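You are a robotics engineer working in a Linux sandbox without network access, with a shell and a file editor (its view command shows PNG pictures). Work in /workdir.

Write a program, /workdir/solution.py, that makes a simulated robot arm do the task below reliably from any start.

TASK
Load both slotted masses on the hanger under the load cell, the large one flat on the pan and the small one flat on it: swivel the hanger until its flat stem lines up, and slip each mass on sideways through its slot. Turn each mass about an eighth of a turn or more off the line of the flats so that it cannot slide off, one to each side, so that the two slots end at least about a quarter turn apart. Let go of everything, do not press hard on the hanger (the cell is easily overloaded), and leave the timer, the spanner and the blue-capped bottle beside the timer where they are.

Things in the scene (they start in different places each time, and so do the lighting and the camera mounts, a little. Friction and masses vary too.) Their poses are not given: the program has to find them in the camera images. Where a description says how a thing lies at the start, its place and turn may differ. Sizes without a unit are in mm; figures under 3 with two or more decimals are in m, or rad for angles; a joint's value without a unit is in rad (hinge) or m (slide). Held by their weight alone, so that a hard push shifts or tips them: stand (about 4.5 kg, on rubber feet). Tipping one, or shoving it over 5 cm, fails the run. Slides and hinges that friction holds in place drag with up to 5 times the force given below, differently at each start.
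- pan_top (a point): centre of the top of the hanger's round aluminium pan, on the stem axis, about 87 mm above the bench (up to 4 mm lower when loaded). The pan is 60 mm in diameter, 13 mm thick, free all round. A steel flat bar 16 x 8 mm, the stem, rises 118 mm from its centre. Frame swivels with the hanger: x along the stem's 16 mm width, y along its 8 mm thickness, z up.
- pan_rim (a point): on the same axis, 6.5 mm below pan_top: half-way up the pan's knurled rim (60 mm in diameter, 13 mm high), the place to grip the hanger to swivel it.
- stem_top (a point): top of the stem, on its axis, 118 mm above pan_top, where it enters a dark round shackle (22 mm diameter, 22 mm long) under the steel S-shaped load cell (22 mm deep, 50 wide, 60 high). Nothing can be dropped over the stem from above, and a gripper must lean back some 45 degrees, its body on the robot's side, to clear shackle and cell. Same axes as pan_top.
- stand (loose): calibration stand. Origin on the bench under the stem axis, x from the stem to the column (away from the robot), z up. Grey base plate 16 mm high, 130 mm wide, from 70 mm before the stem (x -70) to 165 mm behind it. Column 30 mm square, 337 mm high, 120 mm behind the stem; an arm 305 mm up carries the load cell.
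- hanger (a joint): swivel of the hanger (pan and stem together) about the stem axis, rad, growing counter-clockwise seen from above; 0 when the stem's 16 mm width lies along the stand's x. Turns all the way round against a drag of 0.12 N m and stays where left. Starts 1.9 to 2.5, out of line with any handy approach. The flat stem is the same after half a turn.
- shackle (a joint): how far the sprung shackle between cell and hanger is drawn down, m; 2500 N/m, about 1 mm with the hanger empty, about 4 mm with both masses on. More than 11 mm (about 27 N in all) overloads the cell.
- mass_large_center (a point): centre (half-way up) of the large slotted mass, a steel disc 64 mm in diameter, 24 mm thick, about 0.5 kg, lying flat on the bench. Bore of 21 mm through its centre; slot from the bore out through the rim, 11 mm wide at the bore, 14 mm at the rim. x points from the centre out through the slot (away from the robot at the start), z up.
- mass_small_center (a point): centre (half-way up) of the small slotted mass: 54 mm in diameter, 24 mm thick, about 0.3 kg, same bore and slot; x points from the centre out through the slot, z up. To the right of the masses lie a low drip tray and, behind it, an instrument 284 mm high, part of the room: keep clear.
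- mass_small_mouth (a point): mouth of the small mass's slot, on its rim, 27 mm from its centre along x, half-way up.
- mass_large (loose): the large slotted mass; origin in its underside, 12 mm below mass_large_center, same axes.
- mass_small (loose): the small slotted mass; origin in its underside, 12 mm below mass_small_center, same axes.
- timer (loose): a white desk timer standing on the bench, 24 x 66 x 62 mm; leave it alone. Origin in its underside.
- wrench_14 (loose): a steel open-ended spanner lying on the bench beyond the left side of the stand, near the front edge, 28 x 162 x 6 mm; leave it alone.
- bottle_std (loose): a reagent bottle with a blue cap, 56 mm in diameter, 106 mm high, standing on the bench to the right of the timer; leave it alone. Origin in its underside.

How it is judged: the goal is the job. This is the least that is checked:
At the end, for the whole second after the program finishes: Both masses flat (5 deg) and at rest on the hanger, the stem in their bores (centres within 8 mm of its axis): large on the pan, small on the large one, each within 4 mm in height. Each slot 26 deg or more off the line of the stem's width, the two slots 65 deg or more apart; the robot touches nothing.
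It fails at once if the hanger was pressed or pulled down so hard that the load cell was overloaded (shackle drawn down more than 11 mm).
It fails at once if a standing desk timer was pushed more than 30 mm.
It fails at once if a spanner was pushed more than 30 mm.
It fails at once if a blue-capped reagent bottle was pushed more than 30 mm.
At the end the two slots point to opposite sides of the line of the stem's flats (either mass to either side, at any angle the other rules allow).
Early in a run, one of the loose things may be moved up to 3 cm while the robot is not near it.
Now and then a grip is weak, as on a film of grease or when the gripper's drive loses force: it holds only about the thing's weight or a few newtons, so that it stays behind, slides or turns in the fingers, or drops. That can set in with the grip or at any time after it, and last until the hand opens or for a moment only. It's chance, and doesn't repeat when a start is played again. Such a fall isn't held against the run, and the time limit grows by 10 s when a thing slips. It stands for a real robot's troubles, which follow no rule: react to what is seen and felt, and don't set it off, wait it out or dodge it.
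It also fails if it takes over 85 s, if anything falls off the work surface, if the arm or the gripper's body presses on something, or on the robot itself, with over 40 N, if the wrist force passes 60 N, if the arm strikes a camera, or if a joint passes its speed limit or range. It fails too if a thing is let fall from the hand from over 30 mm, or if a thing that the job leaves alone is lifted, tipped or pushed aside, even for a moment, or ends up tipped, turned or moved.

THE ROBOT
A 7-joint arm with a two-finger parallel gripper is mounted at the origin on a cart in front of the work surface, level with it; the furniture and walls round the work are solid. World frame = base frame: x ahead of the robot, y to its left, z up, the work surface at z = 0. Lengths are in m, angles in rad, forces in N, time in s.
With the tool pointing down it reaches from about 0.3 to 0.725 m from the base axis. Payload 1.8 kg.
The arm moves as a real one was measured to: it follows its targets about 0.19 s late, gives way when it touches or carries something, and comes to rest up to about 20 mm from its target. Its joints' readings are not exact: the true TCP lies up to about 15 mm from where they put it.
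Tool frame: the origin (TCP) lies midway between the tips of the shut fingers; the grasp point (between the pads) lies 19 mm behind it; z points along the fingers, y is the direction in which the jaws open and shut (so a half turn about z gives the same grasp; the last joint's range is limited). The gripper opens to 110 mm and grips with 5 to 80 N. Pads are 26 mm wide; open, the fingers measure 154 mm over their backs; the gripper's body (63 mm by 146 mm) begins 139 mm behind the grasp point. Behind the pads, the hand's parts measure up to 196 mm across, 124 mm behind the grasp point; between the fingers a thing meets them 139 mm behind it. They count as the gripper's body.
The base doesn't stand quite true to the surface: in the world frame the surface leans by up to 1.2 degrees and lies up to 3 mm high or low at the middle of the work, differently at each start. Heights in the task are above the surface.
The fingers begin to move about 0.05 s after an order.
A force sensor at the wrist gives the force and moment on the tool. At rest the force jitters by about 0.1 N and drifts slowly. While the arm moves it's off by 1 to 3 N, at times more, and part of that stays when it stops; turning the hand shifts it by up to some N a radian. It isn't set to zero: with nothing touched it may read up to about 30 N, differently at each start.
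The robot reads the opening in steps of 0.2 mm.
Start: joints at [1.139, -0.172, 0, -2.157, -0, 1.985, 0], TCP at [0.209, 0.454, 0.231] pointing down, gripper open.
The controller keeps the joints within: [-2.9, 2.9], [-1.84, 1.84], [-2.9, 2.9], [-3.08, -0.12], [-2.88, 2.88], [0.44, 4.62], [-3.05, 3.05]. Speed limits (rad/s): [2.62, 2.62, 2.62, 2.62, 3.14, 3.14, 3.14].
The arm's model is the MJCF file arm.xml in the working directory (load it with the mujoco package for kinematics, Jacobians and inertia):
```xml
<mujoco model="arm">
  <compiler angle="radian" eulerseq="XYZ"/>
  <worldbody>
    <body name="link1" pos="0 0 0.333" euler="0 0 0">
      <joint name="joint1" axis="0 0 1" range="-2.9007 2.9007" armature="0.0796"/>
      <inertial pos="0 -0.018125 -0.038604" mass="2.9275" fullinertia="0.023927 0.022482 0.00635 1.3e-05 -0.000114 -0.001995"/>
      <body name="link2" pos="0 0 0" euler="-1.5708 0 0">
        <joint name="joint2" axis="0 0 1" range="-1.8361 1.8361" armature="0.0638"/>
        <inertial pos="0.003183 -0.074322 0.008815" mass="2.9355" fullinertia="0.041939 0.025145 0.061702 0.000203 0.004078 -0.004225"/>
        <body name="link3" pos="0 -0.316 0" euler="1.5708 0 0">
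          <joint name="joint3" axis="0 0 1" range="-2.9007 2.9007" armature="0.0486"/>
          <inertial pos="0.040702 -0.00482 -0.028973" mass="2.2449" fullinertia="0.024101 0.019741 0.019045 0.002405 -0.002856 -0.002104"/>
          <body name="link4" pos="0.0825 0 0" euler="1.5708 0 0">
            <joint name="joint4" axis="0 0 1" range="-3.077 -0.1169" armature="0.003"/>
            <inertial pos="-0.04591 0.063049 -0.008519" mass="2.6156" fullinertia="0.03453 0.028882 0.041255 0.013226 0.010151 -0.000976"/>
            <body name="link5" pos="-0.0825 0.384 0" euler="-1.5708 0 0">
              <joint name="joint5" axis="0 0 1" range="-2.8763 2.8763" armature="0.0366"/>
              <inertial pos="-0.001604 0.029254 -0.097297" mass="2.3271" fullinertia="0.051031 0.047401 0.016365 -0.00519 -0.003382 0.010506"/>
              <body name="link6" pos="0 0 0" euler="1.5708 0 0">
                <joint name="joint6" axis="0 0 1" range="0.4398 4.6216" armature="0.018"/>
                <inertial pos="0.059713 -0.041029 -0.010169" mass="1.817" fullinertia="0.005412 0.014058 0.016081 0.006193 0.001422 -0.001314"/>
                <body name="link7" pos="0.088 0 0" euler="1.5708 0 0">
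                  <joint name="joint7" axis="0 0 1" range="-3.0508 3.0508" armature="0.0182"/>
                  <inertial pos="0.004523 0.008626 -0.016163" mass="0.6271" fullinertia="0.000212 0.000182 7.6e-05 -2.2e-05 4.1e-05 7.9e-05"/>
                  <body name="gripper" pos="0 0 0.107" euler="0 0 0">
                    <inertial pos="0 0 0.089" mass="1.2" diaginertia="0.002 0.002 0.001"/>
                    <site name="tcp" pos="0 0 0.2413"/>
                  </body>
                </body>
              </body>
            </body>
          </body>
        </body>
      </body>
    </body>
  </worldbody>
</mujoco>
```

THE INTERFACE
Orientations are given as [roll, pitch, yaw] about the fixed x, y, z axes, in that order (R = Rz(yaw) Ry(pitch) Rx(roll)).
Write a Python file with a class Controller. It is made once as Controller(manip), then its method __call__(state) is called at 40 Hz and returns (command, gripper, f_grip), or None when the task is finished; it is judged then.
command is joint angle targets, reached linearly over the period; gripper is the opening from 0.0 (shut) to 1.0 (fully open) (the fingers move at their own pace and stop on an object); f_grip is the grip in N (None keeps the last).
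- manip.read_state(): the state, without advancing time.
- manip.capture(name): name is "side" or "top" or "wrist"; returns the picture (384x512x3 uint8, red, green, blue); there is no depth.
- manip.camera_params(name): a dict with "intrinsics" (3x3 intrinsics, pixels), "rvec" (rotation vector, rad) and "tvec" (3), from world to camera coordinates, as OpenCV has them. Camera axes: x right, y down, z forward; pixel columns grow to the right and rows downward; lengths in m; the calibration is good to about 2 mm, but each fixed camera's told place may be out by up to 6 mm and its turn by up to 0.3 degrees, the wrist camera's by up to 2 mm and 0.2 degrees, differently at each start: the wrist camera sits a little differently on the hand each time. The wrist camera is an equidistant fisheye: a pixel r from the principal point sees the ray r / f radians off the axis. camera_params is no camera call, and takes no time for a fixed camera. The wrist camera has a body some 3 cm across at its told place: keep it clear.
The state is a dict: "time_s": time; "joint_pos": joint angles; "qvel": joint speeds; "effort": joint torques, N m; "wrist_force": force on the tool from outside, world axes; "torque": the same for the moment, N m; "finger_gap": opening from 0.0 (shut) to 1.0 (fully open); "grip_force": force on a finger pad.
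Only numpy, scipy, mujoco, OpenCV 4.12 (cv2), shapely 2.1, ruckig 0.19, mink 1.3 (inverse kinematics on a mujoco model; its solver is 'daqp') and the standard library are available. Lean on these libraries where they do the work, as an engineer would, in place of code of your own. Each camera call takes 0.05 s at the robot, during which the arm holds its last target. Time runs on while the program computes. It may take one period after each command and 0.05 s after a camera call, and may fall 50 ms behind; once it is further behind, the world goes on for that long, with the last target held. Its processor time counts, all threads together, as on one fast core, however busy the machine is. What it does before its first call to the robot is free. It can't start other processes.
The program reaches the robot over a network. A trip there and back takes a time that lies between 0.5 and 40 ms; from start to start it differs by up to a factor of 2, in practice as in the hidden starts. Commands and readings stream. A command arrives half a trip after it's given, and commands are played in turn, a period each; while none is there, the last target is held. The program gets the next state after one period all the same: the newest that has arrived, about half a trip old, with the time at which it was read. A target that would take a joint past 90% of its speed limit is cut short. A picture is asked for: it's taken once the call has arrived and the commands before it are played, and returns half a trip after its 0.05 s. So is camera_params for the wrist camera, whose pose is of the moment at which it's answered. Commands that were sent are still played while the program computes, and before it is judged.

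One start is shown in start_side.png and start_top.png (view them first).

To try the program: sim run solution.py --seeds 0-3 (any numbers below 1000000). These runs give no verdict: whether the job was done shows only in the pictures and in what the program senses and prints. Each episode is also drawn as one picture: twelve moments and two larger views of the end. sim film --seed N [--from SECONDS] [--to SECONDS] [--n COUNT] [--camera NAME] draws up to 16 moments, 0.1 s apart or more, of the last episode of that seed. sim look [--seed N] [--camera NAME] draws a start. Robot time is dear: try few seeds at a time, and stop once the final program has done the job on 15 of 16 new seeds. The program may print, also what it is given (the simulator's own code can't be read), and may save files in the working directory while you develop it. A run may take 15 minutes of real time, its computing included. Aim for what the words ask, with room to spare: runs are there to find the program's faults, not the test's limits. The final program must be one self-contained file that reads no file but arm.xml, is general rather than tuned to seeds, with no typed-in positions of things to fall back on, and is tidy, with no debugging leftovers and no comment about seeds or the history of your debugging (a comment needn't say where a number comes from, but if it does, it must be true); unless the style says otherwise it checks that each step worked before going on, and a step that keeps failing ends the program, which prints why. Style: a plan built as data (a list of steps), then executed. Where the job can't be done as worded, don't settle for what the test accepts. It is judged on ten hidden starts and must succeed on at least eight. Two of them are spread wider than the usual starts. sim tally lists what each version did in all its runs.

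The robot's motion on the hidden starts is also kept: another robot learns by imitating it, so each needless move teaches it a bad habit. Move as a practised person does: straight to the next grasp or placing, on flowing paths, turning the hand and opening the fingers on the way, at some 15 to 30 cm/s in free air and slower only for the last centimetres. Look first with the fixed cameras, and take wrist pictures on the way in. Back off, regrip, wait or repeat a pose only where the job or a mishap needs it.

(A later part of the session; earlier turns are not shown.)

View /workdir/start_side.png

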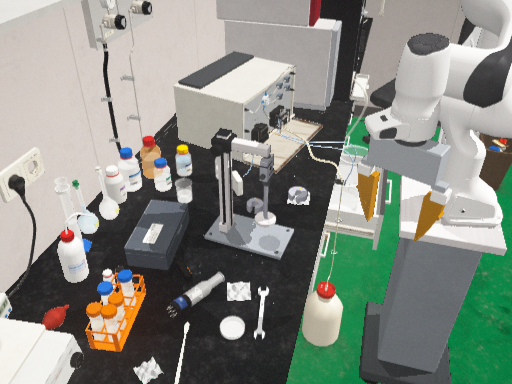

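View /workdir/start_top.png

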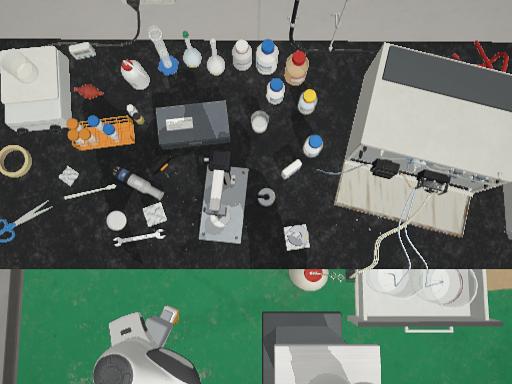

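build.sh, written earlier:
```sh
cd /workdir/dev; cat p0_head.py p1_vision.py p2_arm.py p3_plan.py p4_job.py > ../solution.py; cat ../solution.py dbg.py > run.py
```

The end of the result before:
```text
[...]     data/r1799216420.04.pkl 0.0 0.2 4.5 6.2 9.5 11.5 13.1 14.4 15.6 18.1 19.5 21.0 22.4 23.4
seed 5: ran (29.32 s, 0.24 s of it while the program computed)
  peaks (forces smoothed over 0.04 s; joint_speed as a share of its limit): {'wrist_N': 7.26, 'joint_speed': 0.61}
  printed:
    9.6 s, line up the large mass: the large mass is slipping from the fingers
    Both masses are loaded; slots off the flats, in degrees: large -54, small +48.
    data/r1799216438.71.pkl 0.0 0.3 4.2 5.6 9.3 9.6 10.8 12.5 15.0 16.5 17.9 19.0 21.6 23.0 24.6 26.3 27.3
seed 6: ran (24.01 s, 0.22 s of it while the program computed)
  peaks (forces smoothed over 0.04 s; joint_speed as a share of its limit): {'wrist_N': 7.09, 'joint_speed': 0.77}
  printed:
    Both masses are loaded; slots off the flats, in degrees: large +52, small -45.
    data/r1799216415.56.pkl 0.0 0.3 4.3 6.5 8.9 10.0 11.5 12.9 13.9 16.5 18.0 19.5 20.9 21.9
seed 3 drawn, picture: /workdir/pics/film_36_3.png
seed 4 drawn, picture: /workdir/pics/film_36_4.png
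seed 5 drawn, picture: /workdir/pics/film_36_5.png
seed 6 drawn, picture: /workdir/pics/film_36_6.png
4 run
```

```bash
cd /workdir; sh dev/build.sh; wc solution.py; cat solution.py | head -520; ls pics | tail; sim tally
```

```text
 1650  9279 79168 solution.py
"""Load two slotted masses on the hanger under a load cell.

The job is the list PLAN at the end of the file; Controller executes it step by step.
The top camera gives the layout. The wrist camera gives the poses that are acted on, in the
frame of the joint readings, so that the readings' errors cancel near the hand.
The hand keeps one lean with its jaws level, so a hand pose is (x, y, z, yaw): the centre of
a mass held in it, and the heading of the fingers. Units are m, rad, N and s.
"""
from collections import Counter, deque, namedtuple
from dataclasses import dataclass
from itertools import chain

import cv2
import mink
import mujoco
import numpy as np
import shapely
from scipy.interpolate import CubicHermiteSpline
from scipy.optimize import least_squares
from scipy.spatial.transform import Rotation

cv2.setNumThreads(1)

DEG = np.pi / 180
PERIOD = 0.025
UP = np.array([0.0, 0.0, 1.0])

# Dimensions of the things and of the gripper
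PLATE_FRONT, PLATE_BACK, PLATE_HALF_WIDTH, PLATE_TOP = -0.070, 0.165, 0.065, 0.016
COLUMN_X, COLUMN_HALF, COLUMN_TOP = 0.120, 0.015, 0.337
PAN_RADIUS, PAN_TOP, PAN_THICKNESS = 0.030, 0.088, 0.013
STEM_HALF, STEM_LENGTH = np.array([0.008, 0.004]), 0.118
CELL_HALF, CELL_BOTTOM = (0.011, 0.025), 0.228
PAN_BEVEL, STEM_BEVEL, CELL_BEVEL = 0.0005, 0.0005, 0.0013  # as they show in the pictures
SHACKLE_STIFFNESS = 2500.0
MASS_HEIGHT, BORE_RADIUS, SLOT_HALF_INNER, SLOT_HALF_OUTER = 0.024, 0.0105, 0.0055, 0.007
RADIUS = {"large": 0.032, "small": 0.027}
WEIGHT = {"large": 4.9, "small": 2.9}
BOTTLE_RADIUS, BOTTLE_TOP, TIMER_TOP = 0.028, 0.106, 0.062
INSTRUMENT_FACE, INSTRUMENT_TOP = 0.24, 0.284  # heights of its light top face and of the whole
MAX_OPENING = 0.110
SQUEEZE = 0.010  # the fingers bend, so on a thing they read up to this much less than its width

# How the job is done
LEAN = 42 * DEG                             # of the fingers from the vertical
TCP_AHEAD = np.array([0.008, 0.0, 0.0020])  # of a held mass's centre: forward, left, up
KEEP_OFF = 0.009                            # from things that must not be touched
FINGER_ROOM = 0.009                         # beside a thing, on either side
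GRIP_FORCE = 60.0
MAX_SKEW = 40 * DEG                         # slot off the hand's heading; the stem must pass a finger
TWIST = 50 * DEG                            # slot off the line of the flats, at the end
FLOAT = 0.007                               # of a mass above its seat while it is slipped on
HOVER = 0.065, 0.045                        # above and back from a mass, for a first look at it
SPEED, TURN_RATE = 0.18, 0.75               # means over a stroke in free air
MAX_ATTEMPTS = 4


class StepFailed(Exception):
    """A step did not have its effect; the message says why."""


# ---------------------------------------------------------------- geometry

def wrap(angle, period=2 * np.pi):
    return (angle + period / 2) % period - period / 2


def heading(yaw):
    return np.stack([np.cos(yaw), np.sin(yaw), np.zeros_like(yaw, dtype=float)], -1)


def turn(yaw):
    c, s = np.cos(yaw), np.sin(yaw)
    return np.array([[c, -s, 0.0], [s, c, 0.0], [0.0, 0.0, 1.0]])


def hand_rotation(yaw):
    c, s = np.cos(LEAN), np.sin(LEAN)
    return turn(yaw) @ np.array([[c, 0.0, s], [0.0, -1.0, 0.0], [s, 0.0, -c]])


def rotation_of(pose):
    """A thing's pose is (x, y, z, yaw, tilt about x, tilt about y[, stem yaw])."""
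    return Rotation.from_rotvec([pose[4], pose[5], 0.0]).as_matrix() @ turn(pose[3])


def is_level(pose):
    return np.hypot(pose[4], pose[5]) < 6 * DEG


def pose_of(position, rotation):
    normal = rotation[:, 2]
    tilt = np.cross(UP, normal)
    tilt *= np.arccos(np.clip(normal[2], -1, 1)) / max(np.linalg.norm(tilt), 1e-9)
    level = Rotation.from_rotvec(-tilt).as_matrix() @ rotation
    return np.r_[position, np.arctan2(level[1, 0], level[0, 0]), tilt[:2]]


@dataclass
class Solid:
    """An upright box with rounded corners (a cylinder if it has no flat sides)."""
    centre: np.ndarray
    half: tuple
    yaw: float = 0.0
    radius: float = 0.0

    def distance(self, points):
        d = np.abs((points - self.centre) @ turn(self.yaw)) - self.half
        flat = np.hypot(np.maximum(d[..., 0], 0), np.maximum(d[..., 1], 0)) - self.radius
        return np.hypot(np.maximum(flat, 0), np.maximum(d[..., 2], 0))


def cylinder(base, radius, height):
    return Solid(base[:3] + UP * height / 2, (0, 0, height / 2), radius=radius)


def stand_solids(pose):
    def box(x, z0, z1, half_x, half_y):
        centre = pose[:3] + heading(pose[3]) * x + UP * (z0 + z1) / 2
        return Solid(centre, (half_x, half_y, (z1 - z0) / 2), pose[3])

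    pan_top = pose[:3] + UP * PAN_TOP
    return {
        "plate": box((PLATE_FRONT + PLATE_BACK) / 2, 0, PLATE_TOP,
                     (PLATE_BACK - PLATE_FRONT) / 2, PLATE_HALF_WIDTH),
        "column": box(COLUMN_X, 0, COLUMN_TOP, COLUMN_HALF, COLUMN_HALF),
        "foot": box(COLUMN_X, 0, 0.04, COLUMN_HALF, 0.04),
        "head": box(0.065, 0.28, COLUMN_TOP, 0.08, 0.028),
        "cell": box(0, CELL_BOTTOM, 0.29, *CELL_HALF),
        "shackle": cylinder(pan_top + UP * STEM_LENGTH, 0.011, 0.022),
        "pan": cylinder(pan_top - UP * PAN_THICKNESS, PAN_RADIUS, PAN_THICKNESS),
        "stem": Solid(pan_top + UP * STEM_LENGTH / 2, (*STEM_HALF, STEM_LENGTH / 2), pose[6]),
    }


def mass_solid(name, pose):
    return cylinder(pose, RADIUS[name], MASS_HEIGHT)


# ---------------------------------------------------------------- pictures and edge models

# Points on a thing's edges, in its frame, with their tangents. Polarity is +1 where the thing
# (left of the tangent, seen from above) is the brighter side, -1 the darker, 0 if unknown.
Edges = namedtuple("Edges", "points tangents polarity part")


def line(start, end, part, polarity=0, spacing=0.002):
    start, end = np.asarray(start, float), np.asarray(end, float)
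    length = np.linalg.norm(end - start)
    n = max(2, round(length / spacing))
    share = (np.arange(n)[:, None] + 1) / (n + 1)
    return Edges(start + share * (end - start), np.tile((end - start) / length, (n, 1)),
                 np.full(n, polarity), np.full(n, part))


def arc(radius, z, start, end, part, polarity=0, spacing=0.003):
    n = max(2, round(abs(end - start) * radius / spacing))
    angles = np.linspace(start, end, n + 2)[1:-1]
    return Edges(radius * heading(angles) + UP * z,
                 np.sign(end - start) * heading(angles + np.pi / 2),
                 np.full(n, polarity), np.full(n, part))


def joined(pieces):
    return Edges(*(np.concatenate(field) for field in zip(*pieces)))


def selected(edges, mask):
    return Edges(*(field[mask] for field in edges))


def mass_edges(name):
    """The outline of a mass's top face."""
    radius, z = RADIUS[name], MASS_HEIGHT
    mouth = np.arcsin(SLOT_HALF_OUTER / radius)
    throat = np.arcsin(SLOT_HALF_INNER / BORE_RADIUS)
    outer, inner = radius * heading(mouth) + UP * z, BORE_RADIUS * heading(throat) + UP * z
    mirror = np.array([1, -1, 1])
    return joined([arc(radius, z, mouth, 2 * np.pi - mouth, "rim"),
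                   arc(BORE_RADIUS, z, 2 * np.pi - throat, throat, "bore", spacing=0.002),
                   line(inner, outer, "slot", spacing=0.0012),
                   line(outer * mirror, inner * mirror, "slot", spacing=0.0012)])


def facing(start, end, eye):
    """How far the eye is outside an upright face whose foot runs anticlockwise from start to end."""
    along = (end - start) / np.linalg.norm(end - start)
    return (eye - start) @ (along[1], -along[0], 0)


def bar_edges(half, bevel, yaw, bottom, top, eye, part, spacing):
    """The two upright outlines of a bevelled bar on the stem's axis, and the near edges of its foot."""
    x, y = half
    quarter = np.array([(x, y - bevel), (x - bevel, y), (bevel - x, y), (-x, y - bevel)])
    corners = np.c_[np.r_[quarter, -quarter], np.full(8, bottom)] @ turn(yaw).T
    shows = [facing(corners[i - 1], corners[i], eye) > 0 for i in range(8)]
    feet = [line(corners[i - 1], corners[i], part + " foot", 0, spacing) for i in range(0, 8, 2) if shows[i]]
    return feet + [line(corners[i], corners[i] + UP * (top - bottom), part, 0, 2.5 * spacing)
                   for i in range(8) if shows[i] != shows[(i + 1) % 8]]


def stand_edges(pose, eye, sag):
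    """The edges of plate, pan, stem and load cell that show from the point `eye`."""
    eye = rotation_of(pose).T @ (eye - pose[:3])
    near, top = np.arctan2(eye[1], eye[0]), PAN_TOP - sag
    plate = np.array([(x, side * PLATE_HALF_WIDTH, PLATE_TOP)
                      for x, side in ((PLATE_FRONT, -1), (PLATE_BACK, -1), (PLATE_BACK, 1), (PLATE_FRONT, 1))])
    # A side of the plate that faces the eye shows two edges, too close together to tell apart.
    pieces = [line(plate[i - 1], plate[i], "plate", 1, 0.007)
              for i in range(4) if facing(plate[i - 1], plate[i], eye) < 0.08 * eye[2]]
    pieces += [arc(PAN_RADIUS - PAN_BEVEL, top, near + 1.2, near + 2 * np.pi - 1.2, "pan"),
               arc(PAN_RADIUS, top - PAN_THICKNESS + 3 * PAN_BEVEL, near - 1.0, near + 1.0, "pan")]
    pieces += bar_edges(STEM_HALF, STEM_BEVEL, pose[6] - pose[3], top, top + 0.11, eye, "stem", 0.0015)
    pieces += bar_edges(CELL_HALF, CELL_BEVEL, 0.0, CELL_BOTTOM, CELL_BOTTOM + 0.04, eye, "cell", 0.002)
    return joined(pieces)


def sample(image, uv):
    """Bilinear look-up at an array of pixel positions."""
    flat = uv.reshape(-1, uv.shape[-2], 2).astype(np.float32)
    return cv2.remap(image, flat, None, cv2.INTER_LINEAR).reshape(uv.shape[:-1] + image.shape[2:])


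class View:
    """A picture and the camera that took it. `hand` is (TCP, rotation, opening) for the wrist."""

    def __init__(self, image, intrinsics, eye, rotation, hand=None):
        self.image, self.eye, self.rotation, self.hand = image, eye, rotation, hand
        self.focal, self.centre = intrinsics[0, 0], intrinsics[:2, 2]
        self.grey = cv2.GaussianBlur(image.astype(np.float32) @ np.float32([1, 1, 1]) / 3, (0, 0), 0.6)
        smooth = cv2.GaussianBlur(self.grey, (0, 0), 1.0 if hand else 0.3)
        self.gradient = np.dstack(np.gradient(smooth)[::-1])

    def project(self, points):
        p = (points - self.eye) @ self.rotation
        if self.hand is None:
            scale = 1 / p[..., 2]
        else:
            off_axis = np.hypot(p[..., 0], p[..., 1]) + 1e-9
            scale = np.arctan2(off_axis, p[..., 2]) / off_axis
        return self.centre + self.focal * p[..., :2] * scale[..., None]

    def normals(self, points, tangents):
        """Unit normals in the picture, pointing into the thing."""
        t = self.project(points + 1e-4 * tangents) - self.project(points)
        return np.stack([t[..., 1], -t[..., 0]], -1) / np.linalg.norm(t, axis=-1, keepdims=True)

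    def sees(self, points, solids=()):
        """Which points are in the picture and hidden neither by the solids nor by the hand."""
        uv = self.project(points)
        seen = np.all((uv > 8) & (uv < np.array(self.grey.shape[::-1]) - 8), axis=1)
        rays = self.eye - points
        rays /= np.linalg.norm(rays, axis=1, keepdims=True)
        along = points[:, None] + rays[:, None] * np.arange(0.004, 0.24, 0.005)[:, None]
        for solid in solids:
            seen &= solid.distance(along).min(1) > 0.0025
        if self.hand:
            tcp, rotation, opening = self.hand
            x, y, z = np.moveaxis((along - tcp) @ rotation, -1, 0)
            out = np.abs(y) - opening / 2
            finger = (z < 0.003) & (np.abs(x) < 0.016) & (out > -0.002) & (out < 0.008 - 0.25 * z)
            carrier = (z < -0.12) & (np.abs(x) < 0.024) & (out > -0.004) & (out < 0.045)
            body = (z < -0.155) & (np.abs(x) < 0.034) & (np.abs(y) < 0.076)
            seen &= ~(finger | carrier | body).any(1)
        return seen

    def scores(self, points, normals, polarity):
        """How well each set of edge points (last axis but one) lies on edges, from 0 to 1."""
        gradient = sample(self.gradient, self.project(points))
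        across = (gradient * normals).sum(-1)
        across = np.where(polarity == 0, np.abs(across), np.maximum(across * polarity, 0))
        return (across ** 2 / ((gradient ** 2).sum(-1) + 5.0 ** 2)).mean(-1)

    def edge_offsets(self, uv, normals, polarity, reach):
        """Distance along each normal to the best edge within reach (pixels), and its strength."""
        steps = np.arange(-reach - 1, reach + 1.1, 0.5)
        profile = sample(self.grey, uv[:, None] + normals[:, None] * steps[:, None])
        slope, steps = profile[:, 2:] - profile[:, :-2], steps[1:-1]
        slope = np.where(polarity[:, None] == 0, np.abs(slope), slope * polarity[:, None])
        left, mid, right, steps = slope[:, :-2], slope[:, 1:-1], slope[:, 2:], steps[1:-1]
        merit = np.where((mid >= left) & (mid > right) & (mid > 3), np.sqrt(np.abs(mid)), 0)
        merit = merit * np.exp(-(steps / reach) ** 2)
        at = np.arange(len(uv)), merit.argmax(1)
        bend = np.minimum(left[at] - 2 * mid[at] + right[at], -1e-6)
        found = merit[at] > 0
        offsets = steps[at[1]] + 0.25 * (left[at] - right[at]) / bend
        return np.where(found, offsets, 0), np.where(found, mid[at], 0)


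def placed(edges, pose):
    rotation = rotation_of(pose)
    return pose[:3] + edges.points @ rotation.T, edges.tangents @ rotation.T


def best_shift(view, edges, pose, span, step, lifts=(0.0,)):
    """The pose, shifted on a grid, at which the edges match best."""
    points, tangents = placed(edges, pose)
    grid = np.arange(-span, span + step / 2, step)
    shifts = np.stack(np.meshgrid(grid, grid, lifts), -1).reshape(-1, 3)
    scores = view.scores(points + shifts[:, None], view.normals(points, tangents), edges.polarity)
    return np.r_[pose[:3] + shifts[scores.argmax()], pose[3:]]


def best_pose(view, model, poses):
    """Which of the poses matches best, and its score."""
    scores = []
    for pose in poses:
        edges = model(pose)
        points, tangents = placed(edges, pose)
        scores.append(view.scores(points, view.normals(points, tangents), edges.polarity))
    return poses[np.argmax(scores)].copy(), max(scores)


Fit = namedtuple("Fit", "pose sigma support")


def fit_edges(view, model, pose, prior, prior_sigma, reaches=(5, 4, 3, 2, 2)):
    """Robust Gauss-Newton fit of the visible edges `model(pose)` to the picture.

    Edges very near the eye are searched in larger steps. The support is, for each part, the share
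    of its points that lie on an edge.
    """
    pose, prior_weight = pose.copy(), 1 / np.asarray(prior_sigma) ** 2
    edges = model(pose)
    if len(edges.points) < 12:
        return Fit(pose, np.asarray(prior_sigma), {})
    swivels = np.char.startswith(edges.part, "stem")[:, None]
    twist = pose[6] - pose[3] if len(pose) > 6 else 0.0
    for reach in reaches:
        points, tangents = placed(edges, pose)
        if len(pose) > 6:
            on_hanger = placed(edges, np.r_[pose[:3], pose[6] - twist, pose[4:6]])
            points, tangents = np.where(swivels, on_hanger, (points, tangents))
        uv, normals = view.project(points), view.normals(points, tangents)
        zoom = np.clip(0.2 / np.linalg.norm(points - view.eye, axis=1, keepdims=True), 1, 3)
        offsets, strength = view.edge_offsets(uv, normals * zoom, edges.polarity, reach)
        slope = np.stack([((view.project(points + 1e-5 * axis) - uv) * normals).sum(1) / 1e-5
                          for axis in np.eye(3)], 1) / zoom
        moment = np.cross(points - pose[:3], slope)
        spin = moment @ rotation_of(pose)[:, 2:]
        jacobian = np.c_[slope, spin * ~swivels, moment[:, :2], spin * swivels][:, :len(pose)]
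        trust = strength ** 2 / (strength ** 2 + 8.0 ** 2)
        step = np.zeros(len(pose))
        for _ in range(3):
            residual = offsets - jacobian @ step
            weight = trust / (1 + (residual / (0.3 * reach)) ** 2) ** 2
            information = jacobian.T @ (weight[:, None] * jacobian) + np.diag(prior_weight)
            step = np.linalg.solve(information,
                                   jacobian.T @ (weight * offsets) + prior_weight * (prior - pose))
        pose += step
    good = (strength > 0) & (np.abs(residual) < 1.0)
    support = {str(part): float(good[edges.part == part].mean())
               for part, count in zip(*np.unique(edges.part, return_counts=True)) if count >= 8}
    return Fit(pose, np.sqrt(np.diag(np.linalg.inv(information))), support)


def fit_stand(view, prior, prior_sigma, masses=(), sag=0.0, search=0.0, stem_range=0.0):
    """Stand and stem in a wrist picture; `masses` are solids that may hide them."""
    def visible(pose):
        edges = stand_edges(pose, view.eye, sag)
        points, solids = placed(edges, pose)[0], stand_solids(pose)
        seen = view.sees(points, masses)
        for part, covers in (("plate", ("column", "foot", "pan", "stem", "shackle", "cell")),
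                             ("pan", ("stem",)), ("stem", ("shackle", "cell"))):
            mine = edges.part == part
            seen[mine] &= view.sees(points[mine], [solids[name] for name in covers])
        return selected(edges, seen)

    def fixed_parts(pose):
        edges = visible(pose)
        return selected(edges, ~np.char.startswith(edges.part, "stem"))

    def stem_parts(pose):
        edges = stand_edges(pose, view.eye, sag)
        return selected(edges, np.char.startswith(edges.part, "stem"))

    pose = prior.copy()
    if search:
        edges = fixed_parts(pose)
        if len(edges.points) > 12:
            edges = selected(edges, slice(None, None, 2))
            pose = best_shift(view, edges, pose, search, 0.003, (-0.01, 0.0, 0.01))
            pose = fit_edges(view, fixed_parts, pose, prior, prior_sigma, (9, 7, 5, 3)).pose
    if stem_range:
        pose = fit_edges(view, fixed_parts, pose, prior, prior_sigma, (5, 3, 2)).pose
        turns = np.arange(-stem_range, stem_range, 5 * DEG)
        pose = best_pose(view, stem_parts, [np.r_[pose[:6], pose[6] + t] for t in turns])[0]
    return fit_edges(view, visible, pose, prior, prior_sigma)


def yellowness(rgb):
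    """Much the same in light and shadow: about 0.45 for the dot on a mass, 0 for steel."""
    red, green, blue = np.moveaxis(rgb.astype(np.float32), -1, 0)
    return (np.minimum(red, green) - blue) / (red + 20)


def dot_radius(name):
    """A yellow dot marks a mass's top face, opposite the slot."""
    return (RADIUS[name] + BORE_RADIUS) / 2


def slot_by_dot(view, name, pose, solids):
    """The slot's heading from the yellow dot, which shows when the stem hides the slot; or None."""
    turns = np.arange(-180, 180, 3) * DEG
    ring = pose[:3] + (UP * MASS_HEIGHT - dot_radius(name) * heading(turns)) @ rotation_of(pose).T
    yellow, seen = yellowness(sample(view.image, view.project(ring))), view.sees(ring, solids)
    yellow = (yellow - np.median(yellow)) * seen
    dot = np.clip(yellow / max(yellow.max(), 0.1) - 0.35, 0, 0.3)
    off_peak = wrap(turns - turns[yellow.argmax()])
    if yellow.max() < 0.1 or (dot > 0).sum() < 3 or np.abs(off_peak[dot > 0]).max() > 30 * DEG:
        return None
    return pose[3] + turns[yellow.argmax()] + dot @ off_peak / dot.sum()


def dot_in_place(view, name, pose):
    """Whether the dot is where the pose puts it."""
    grid = np.stack(np.meshgrid(*[np.linspace(-0.007, 0.007, 21)] * 2, [0.0]), -1).reshape(-1, 3)
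    patch = pose[:3] + (grid + (-dot_radius(name), 0, MASS_HEIGHT)) @ rotation_of(pose).T
    yellow = yellowness(sample(view.image, view.project(patch)))
    yellow -= np.percentile(yellow, 30)
    dot = grid[yellow > max(0.07, 0.45 * yellow.max())]
    return 0.12 < len(dot) / len(grid) < 0.4 and np.linalg.norm(dot.mean(0)) < 0.0018


def fit_mass(view, name, prior, prior_sigma, solids=(), search=0.0):
    """A mass in a wrist picture; `solids` may hide parts of it."""
    edges = mass_edges(name)

    def visible(pose):
        return selected(edges, view.sees(placed(edges, pose)[0], solids))

    pose, prior, prior_sigma = prior.copy(), prior.copy(), np.array(prior_sigma)
    circles, slot = selected(edges, edges.part != "slot"), selected(edges, edges.part == "slot")
    if search:
        pose = best_shift(view, circles, pose, search, 0.002)
    pose = fit_edges(view, lambda at: selected(circles, view.sees(placed(circles, at)[0], solids)),
                     pose, prior, prior_sigma, (5, 4, 3)).pose
    by_dot = slot_by_dot(view, name, pose, solids)
    if by_dot is not None:
        change = wrap(by_dot - prior[3])
        share = 1.0 if abs(change) > 6 * DEG else 1 / (1 + (2 * DEG / prior_sigma[3]) ** 2)
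        pose[3] = prior[3] = prior[3] + share * change
        prior_sigma[3] = min(prior_sigma[3], 2 * DEG)
    elif search:
        turns = np.arange(-180, 180, 6) * DEG
        best, score = best_pose(view, lambda _: slot, [pose + t * np.eye(6)[3] for t in turns])
        if score > 0.55:
            pose[3] = prior[3] = best[3]
    fit = fit_edges(view, visible, pose, prior, prior_sigma, (3, 2, 2))
    if by_dot is not None:
        fit.support["dot"] = float(dot_in_place(view, name, fit.pose))
    return fit


# ---------------------------------------------------------------- the layout, from the top camera

class PlanView:
    """The top picture resampled on a level plane: the arm's side of the bench, or around a point."""
    STEP = 0.0025

    def __init__(self, view, z, around=None):
        low, high = ((0.30, -0.45), (1.0, 0.65)) if around is None else (around[:2] - 0.1, around[:2] + 0.1)
        x, y = np.meshgrid(*(np.arange(a, b, self.STEP) for a, b in zip(low, high)), indexing="ij")
        self.points = np.dstack([x, y, np.full_like(x, z)])
        self.rgb = sample(view.image, view.project(self.points)).astype(np.float32)
        self.white = np.minimum.reduce(cv2.split(self.rgb))
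        self.in_reach = np.hypot(x, y) < 0.80
        self.bench = np.median(self.white[self.in_reach & (x > 0.45)]) if around is None else np.percentile(self.white, 25)

    @classmethod
    def kernel_grid(cls, span):
        steps = np.arange(-round(span / cls.STEP), round(span / cls.STEP) + 1) * cls.STEP
        return np.meshgrid(steps, steps, indexing="ij")

    def blobs(self, mask, narrowest):
        """The connected parts of a mask that are wide enough, as (area, convex hull)."""
        size = round(narrowest / self.STEP) | 1
        disc = cv2.getStructuringElement(cv2.MORPH_ELLIPSE, (size, size))
        mask = cv2.morphologyEx(mask.astype(np.uint8), cv2.MORPH_OPEN, disc)
        contours = cv2.findContours(mask, cv2.RETR_EXTERNAL, cv2.CHAIN_APPROX_SIMPLE)[0]
        return [(cv2.contourArea(c) * self.STEP ** 2,
                 shapely.MultiPoint(self.points[c[:, 0, 1], c[:, 0, 0], :2]).convex_hull)
                for c in contours]


def find_stand(view):
    """The stand's pose, from its light plate on the dark bench; None if it does not show."""
    plan = PlanView(view, PLATE_TOP)
    light = np.clip((plan.white - plan.bench) / 60, 0, 1)[::2, ::2]
    dx, dy = (g[::2, ::2] for g in plan.kernel_grid(0.15))
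    best, pose = 0.4, None
    for yaw in np.arange(-36, 37, 3) * DEG:
        x, y = dx * np.cos(yaw) + dy * np.sin(yaw), dy * np.cos(yaw) - dx * np.sin(yaw)
        outside = np.maximum(np.abs(x) - (PLATE_BACK - PLATE_FRONT) / 2, np.abs(y) - PLATE_HALF_WIDTH)
        band = -np.sign(outside) * (np.abs(outside) < 0.012)
        kernel = np.where(band > 0, band / (band > 0).sum(), band / (band < 0).sum())
        match = cv2.filter2D(light, -1, kernel.astype(np.float32)) * plan.in_reach[::2, ::2]
        if match.max() > best:
            best = match.max()
            middle = plan.points[::2, ::2][np.unravel_index(match.argmax(), match.shape)]
            origin = middle - heading(yaw) * (PLATE_FRONT + PLATE_BACK) / 2
            pose = np.r_[origin[:2], 0, yaw, 0, 0, yaw]
    if pose is None:
        return None

    def plate(at):
        edges = stand_edges(at, at[:3] + UP, 0.0)
        return selected(edges, edges.part == "plate")

    sigma = [0.01, 0.01, 1e-4, 0.05, 1e-4, 1e-4, 1.0]
    return fit_edges(view, plate, pose, pose, sigma, (3, 2, 2)).pose


def find_masses(view, names, ignore, around=None):
    """Poses of the named masses on the bench, by name, apart from the solids to ignore."""
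    plan = PlanView(view, MASS_HEIGHT, around)
    gx, gy = np.gradient(plan.rgb.mean(2))
    energy = gx ** 2 + gy ** 2 + 4.0 ** 2
    dx, dy = plan.kernel_grid(0.04)
    r, direction = np.hypot(dx, dy), 2 * np.arctan2(dy, dx)
film_32_3.png
film_36_3.png
film_36_4.png
film_36_5.png
film_36_6.png
look_1.png
look_2.png
look_3.png
look_4.png
look_5.png
version 1, dev/grab.py: 2 runs, on seeds 0-1; peak wrist force 0 N, highest fall 0 mm, largest shift of a thing to be left alone 0 mm
version 2, dev/grab.py: 22 runs, on seeds 2-23; peak wrist force 0 N, highest fall 0 mm, largest shift of a thing to be left alone 0 mm
version 3, dev/e1.py: 1 runs, on seeds 0; peak wrist force 2 N, highest fall 0 mm, largest shift of a thing to be left alone 0 mm
version 4, dev/run.py: 1 runs, on seeds 1; peak wrist force 25 N, highest fall 2 mm, largest shift of a thing to be left alone 0 mm
version 5, dev/run.py: 3 runs, on seeds 1-3; peak wrist force 8 N, highest fall 0 mm, largest shift of a thing to be left alone 0 mm
version 6, dev/run.py: 3 runs, on seeds 1-3; peak wrist force 8 N, highest fall 1 mm, largest shift of a thing to be left alone 0 mm
version 7, dev/run.py: 4 runs, on seeds 3-6; peak wrist force 8 N, highest fall 2 mm, largest shift of a thing to be left alone 0 mm
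The program as it stands hasn't run.
```

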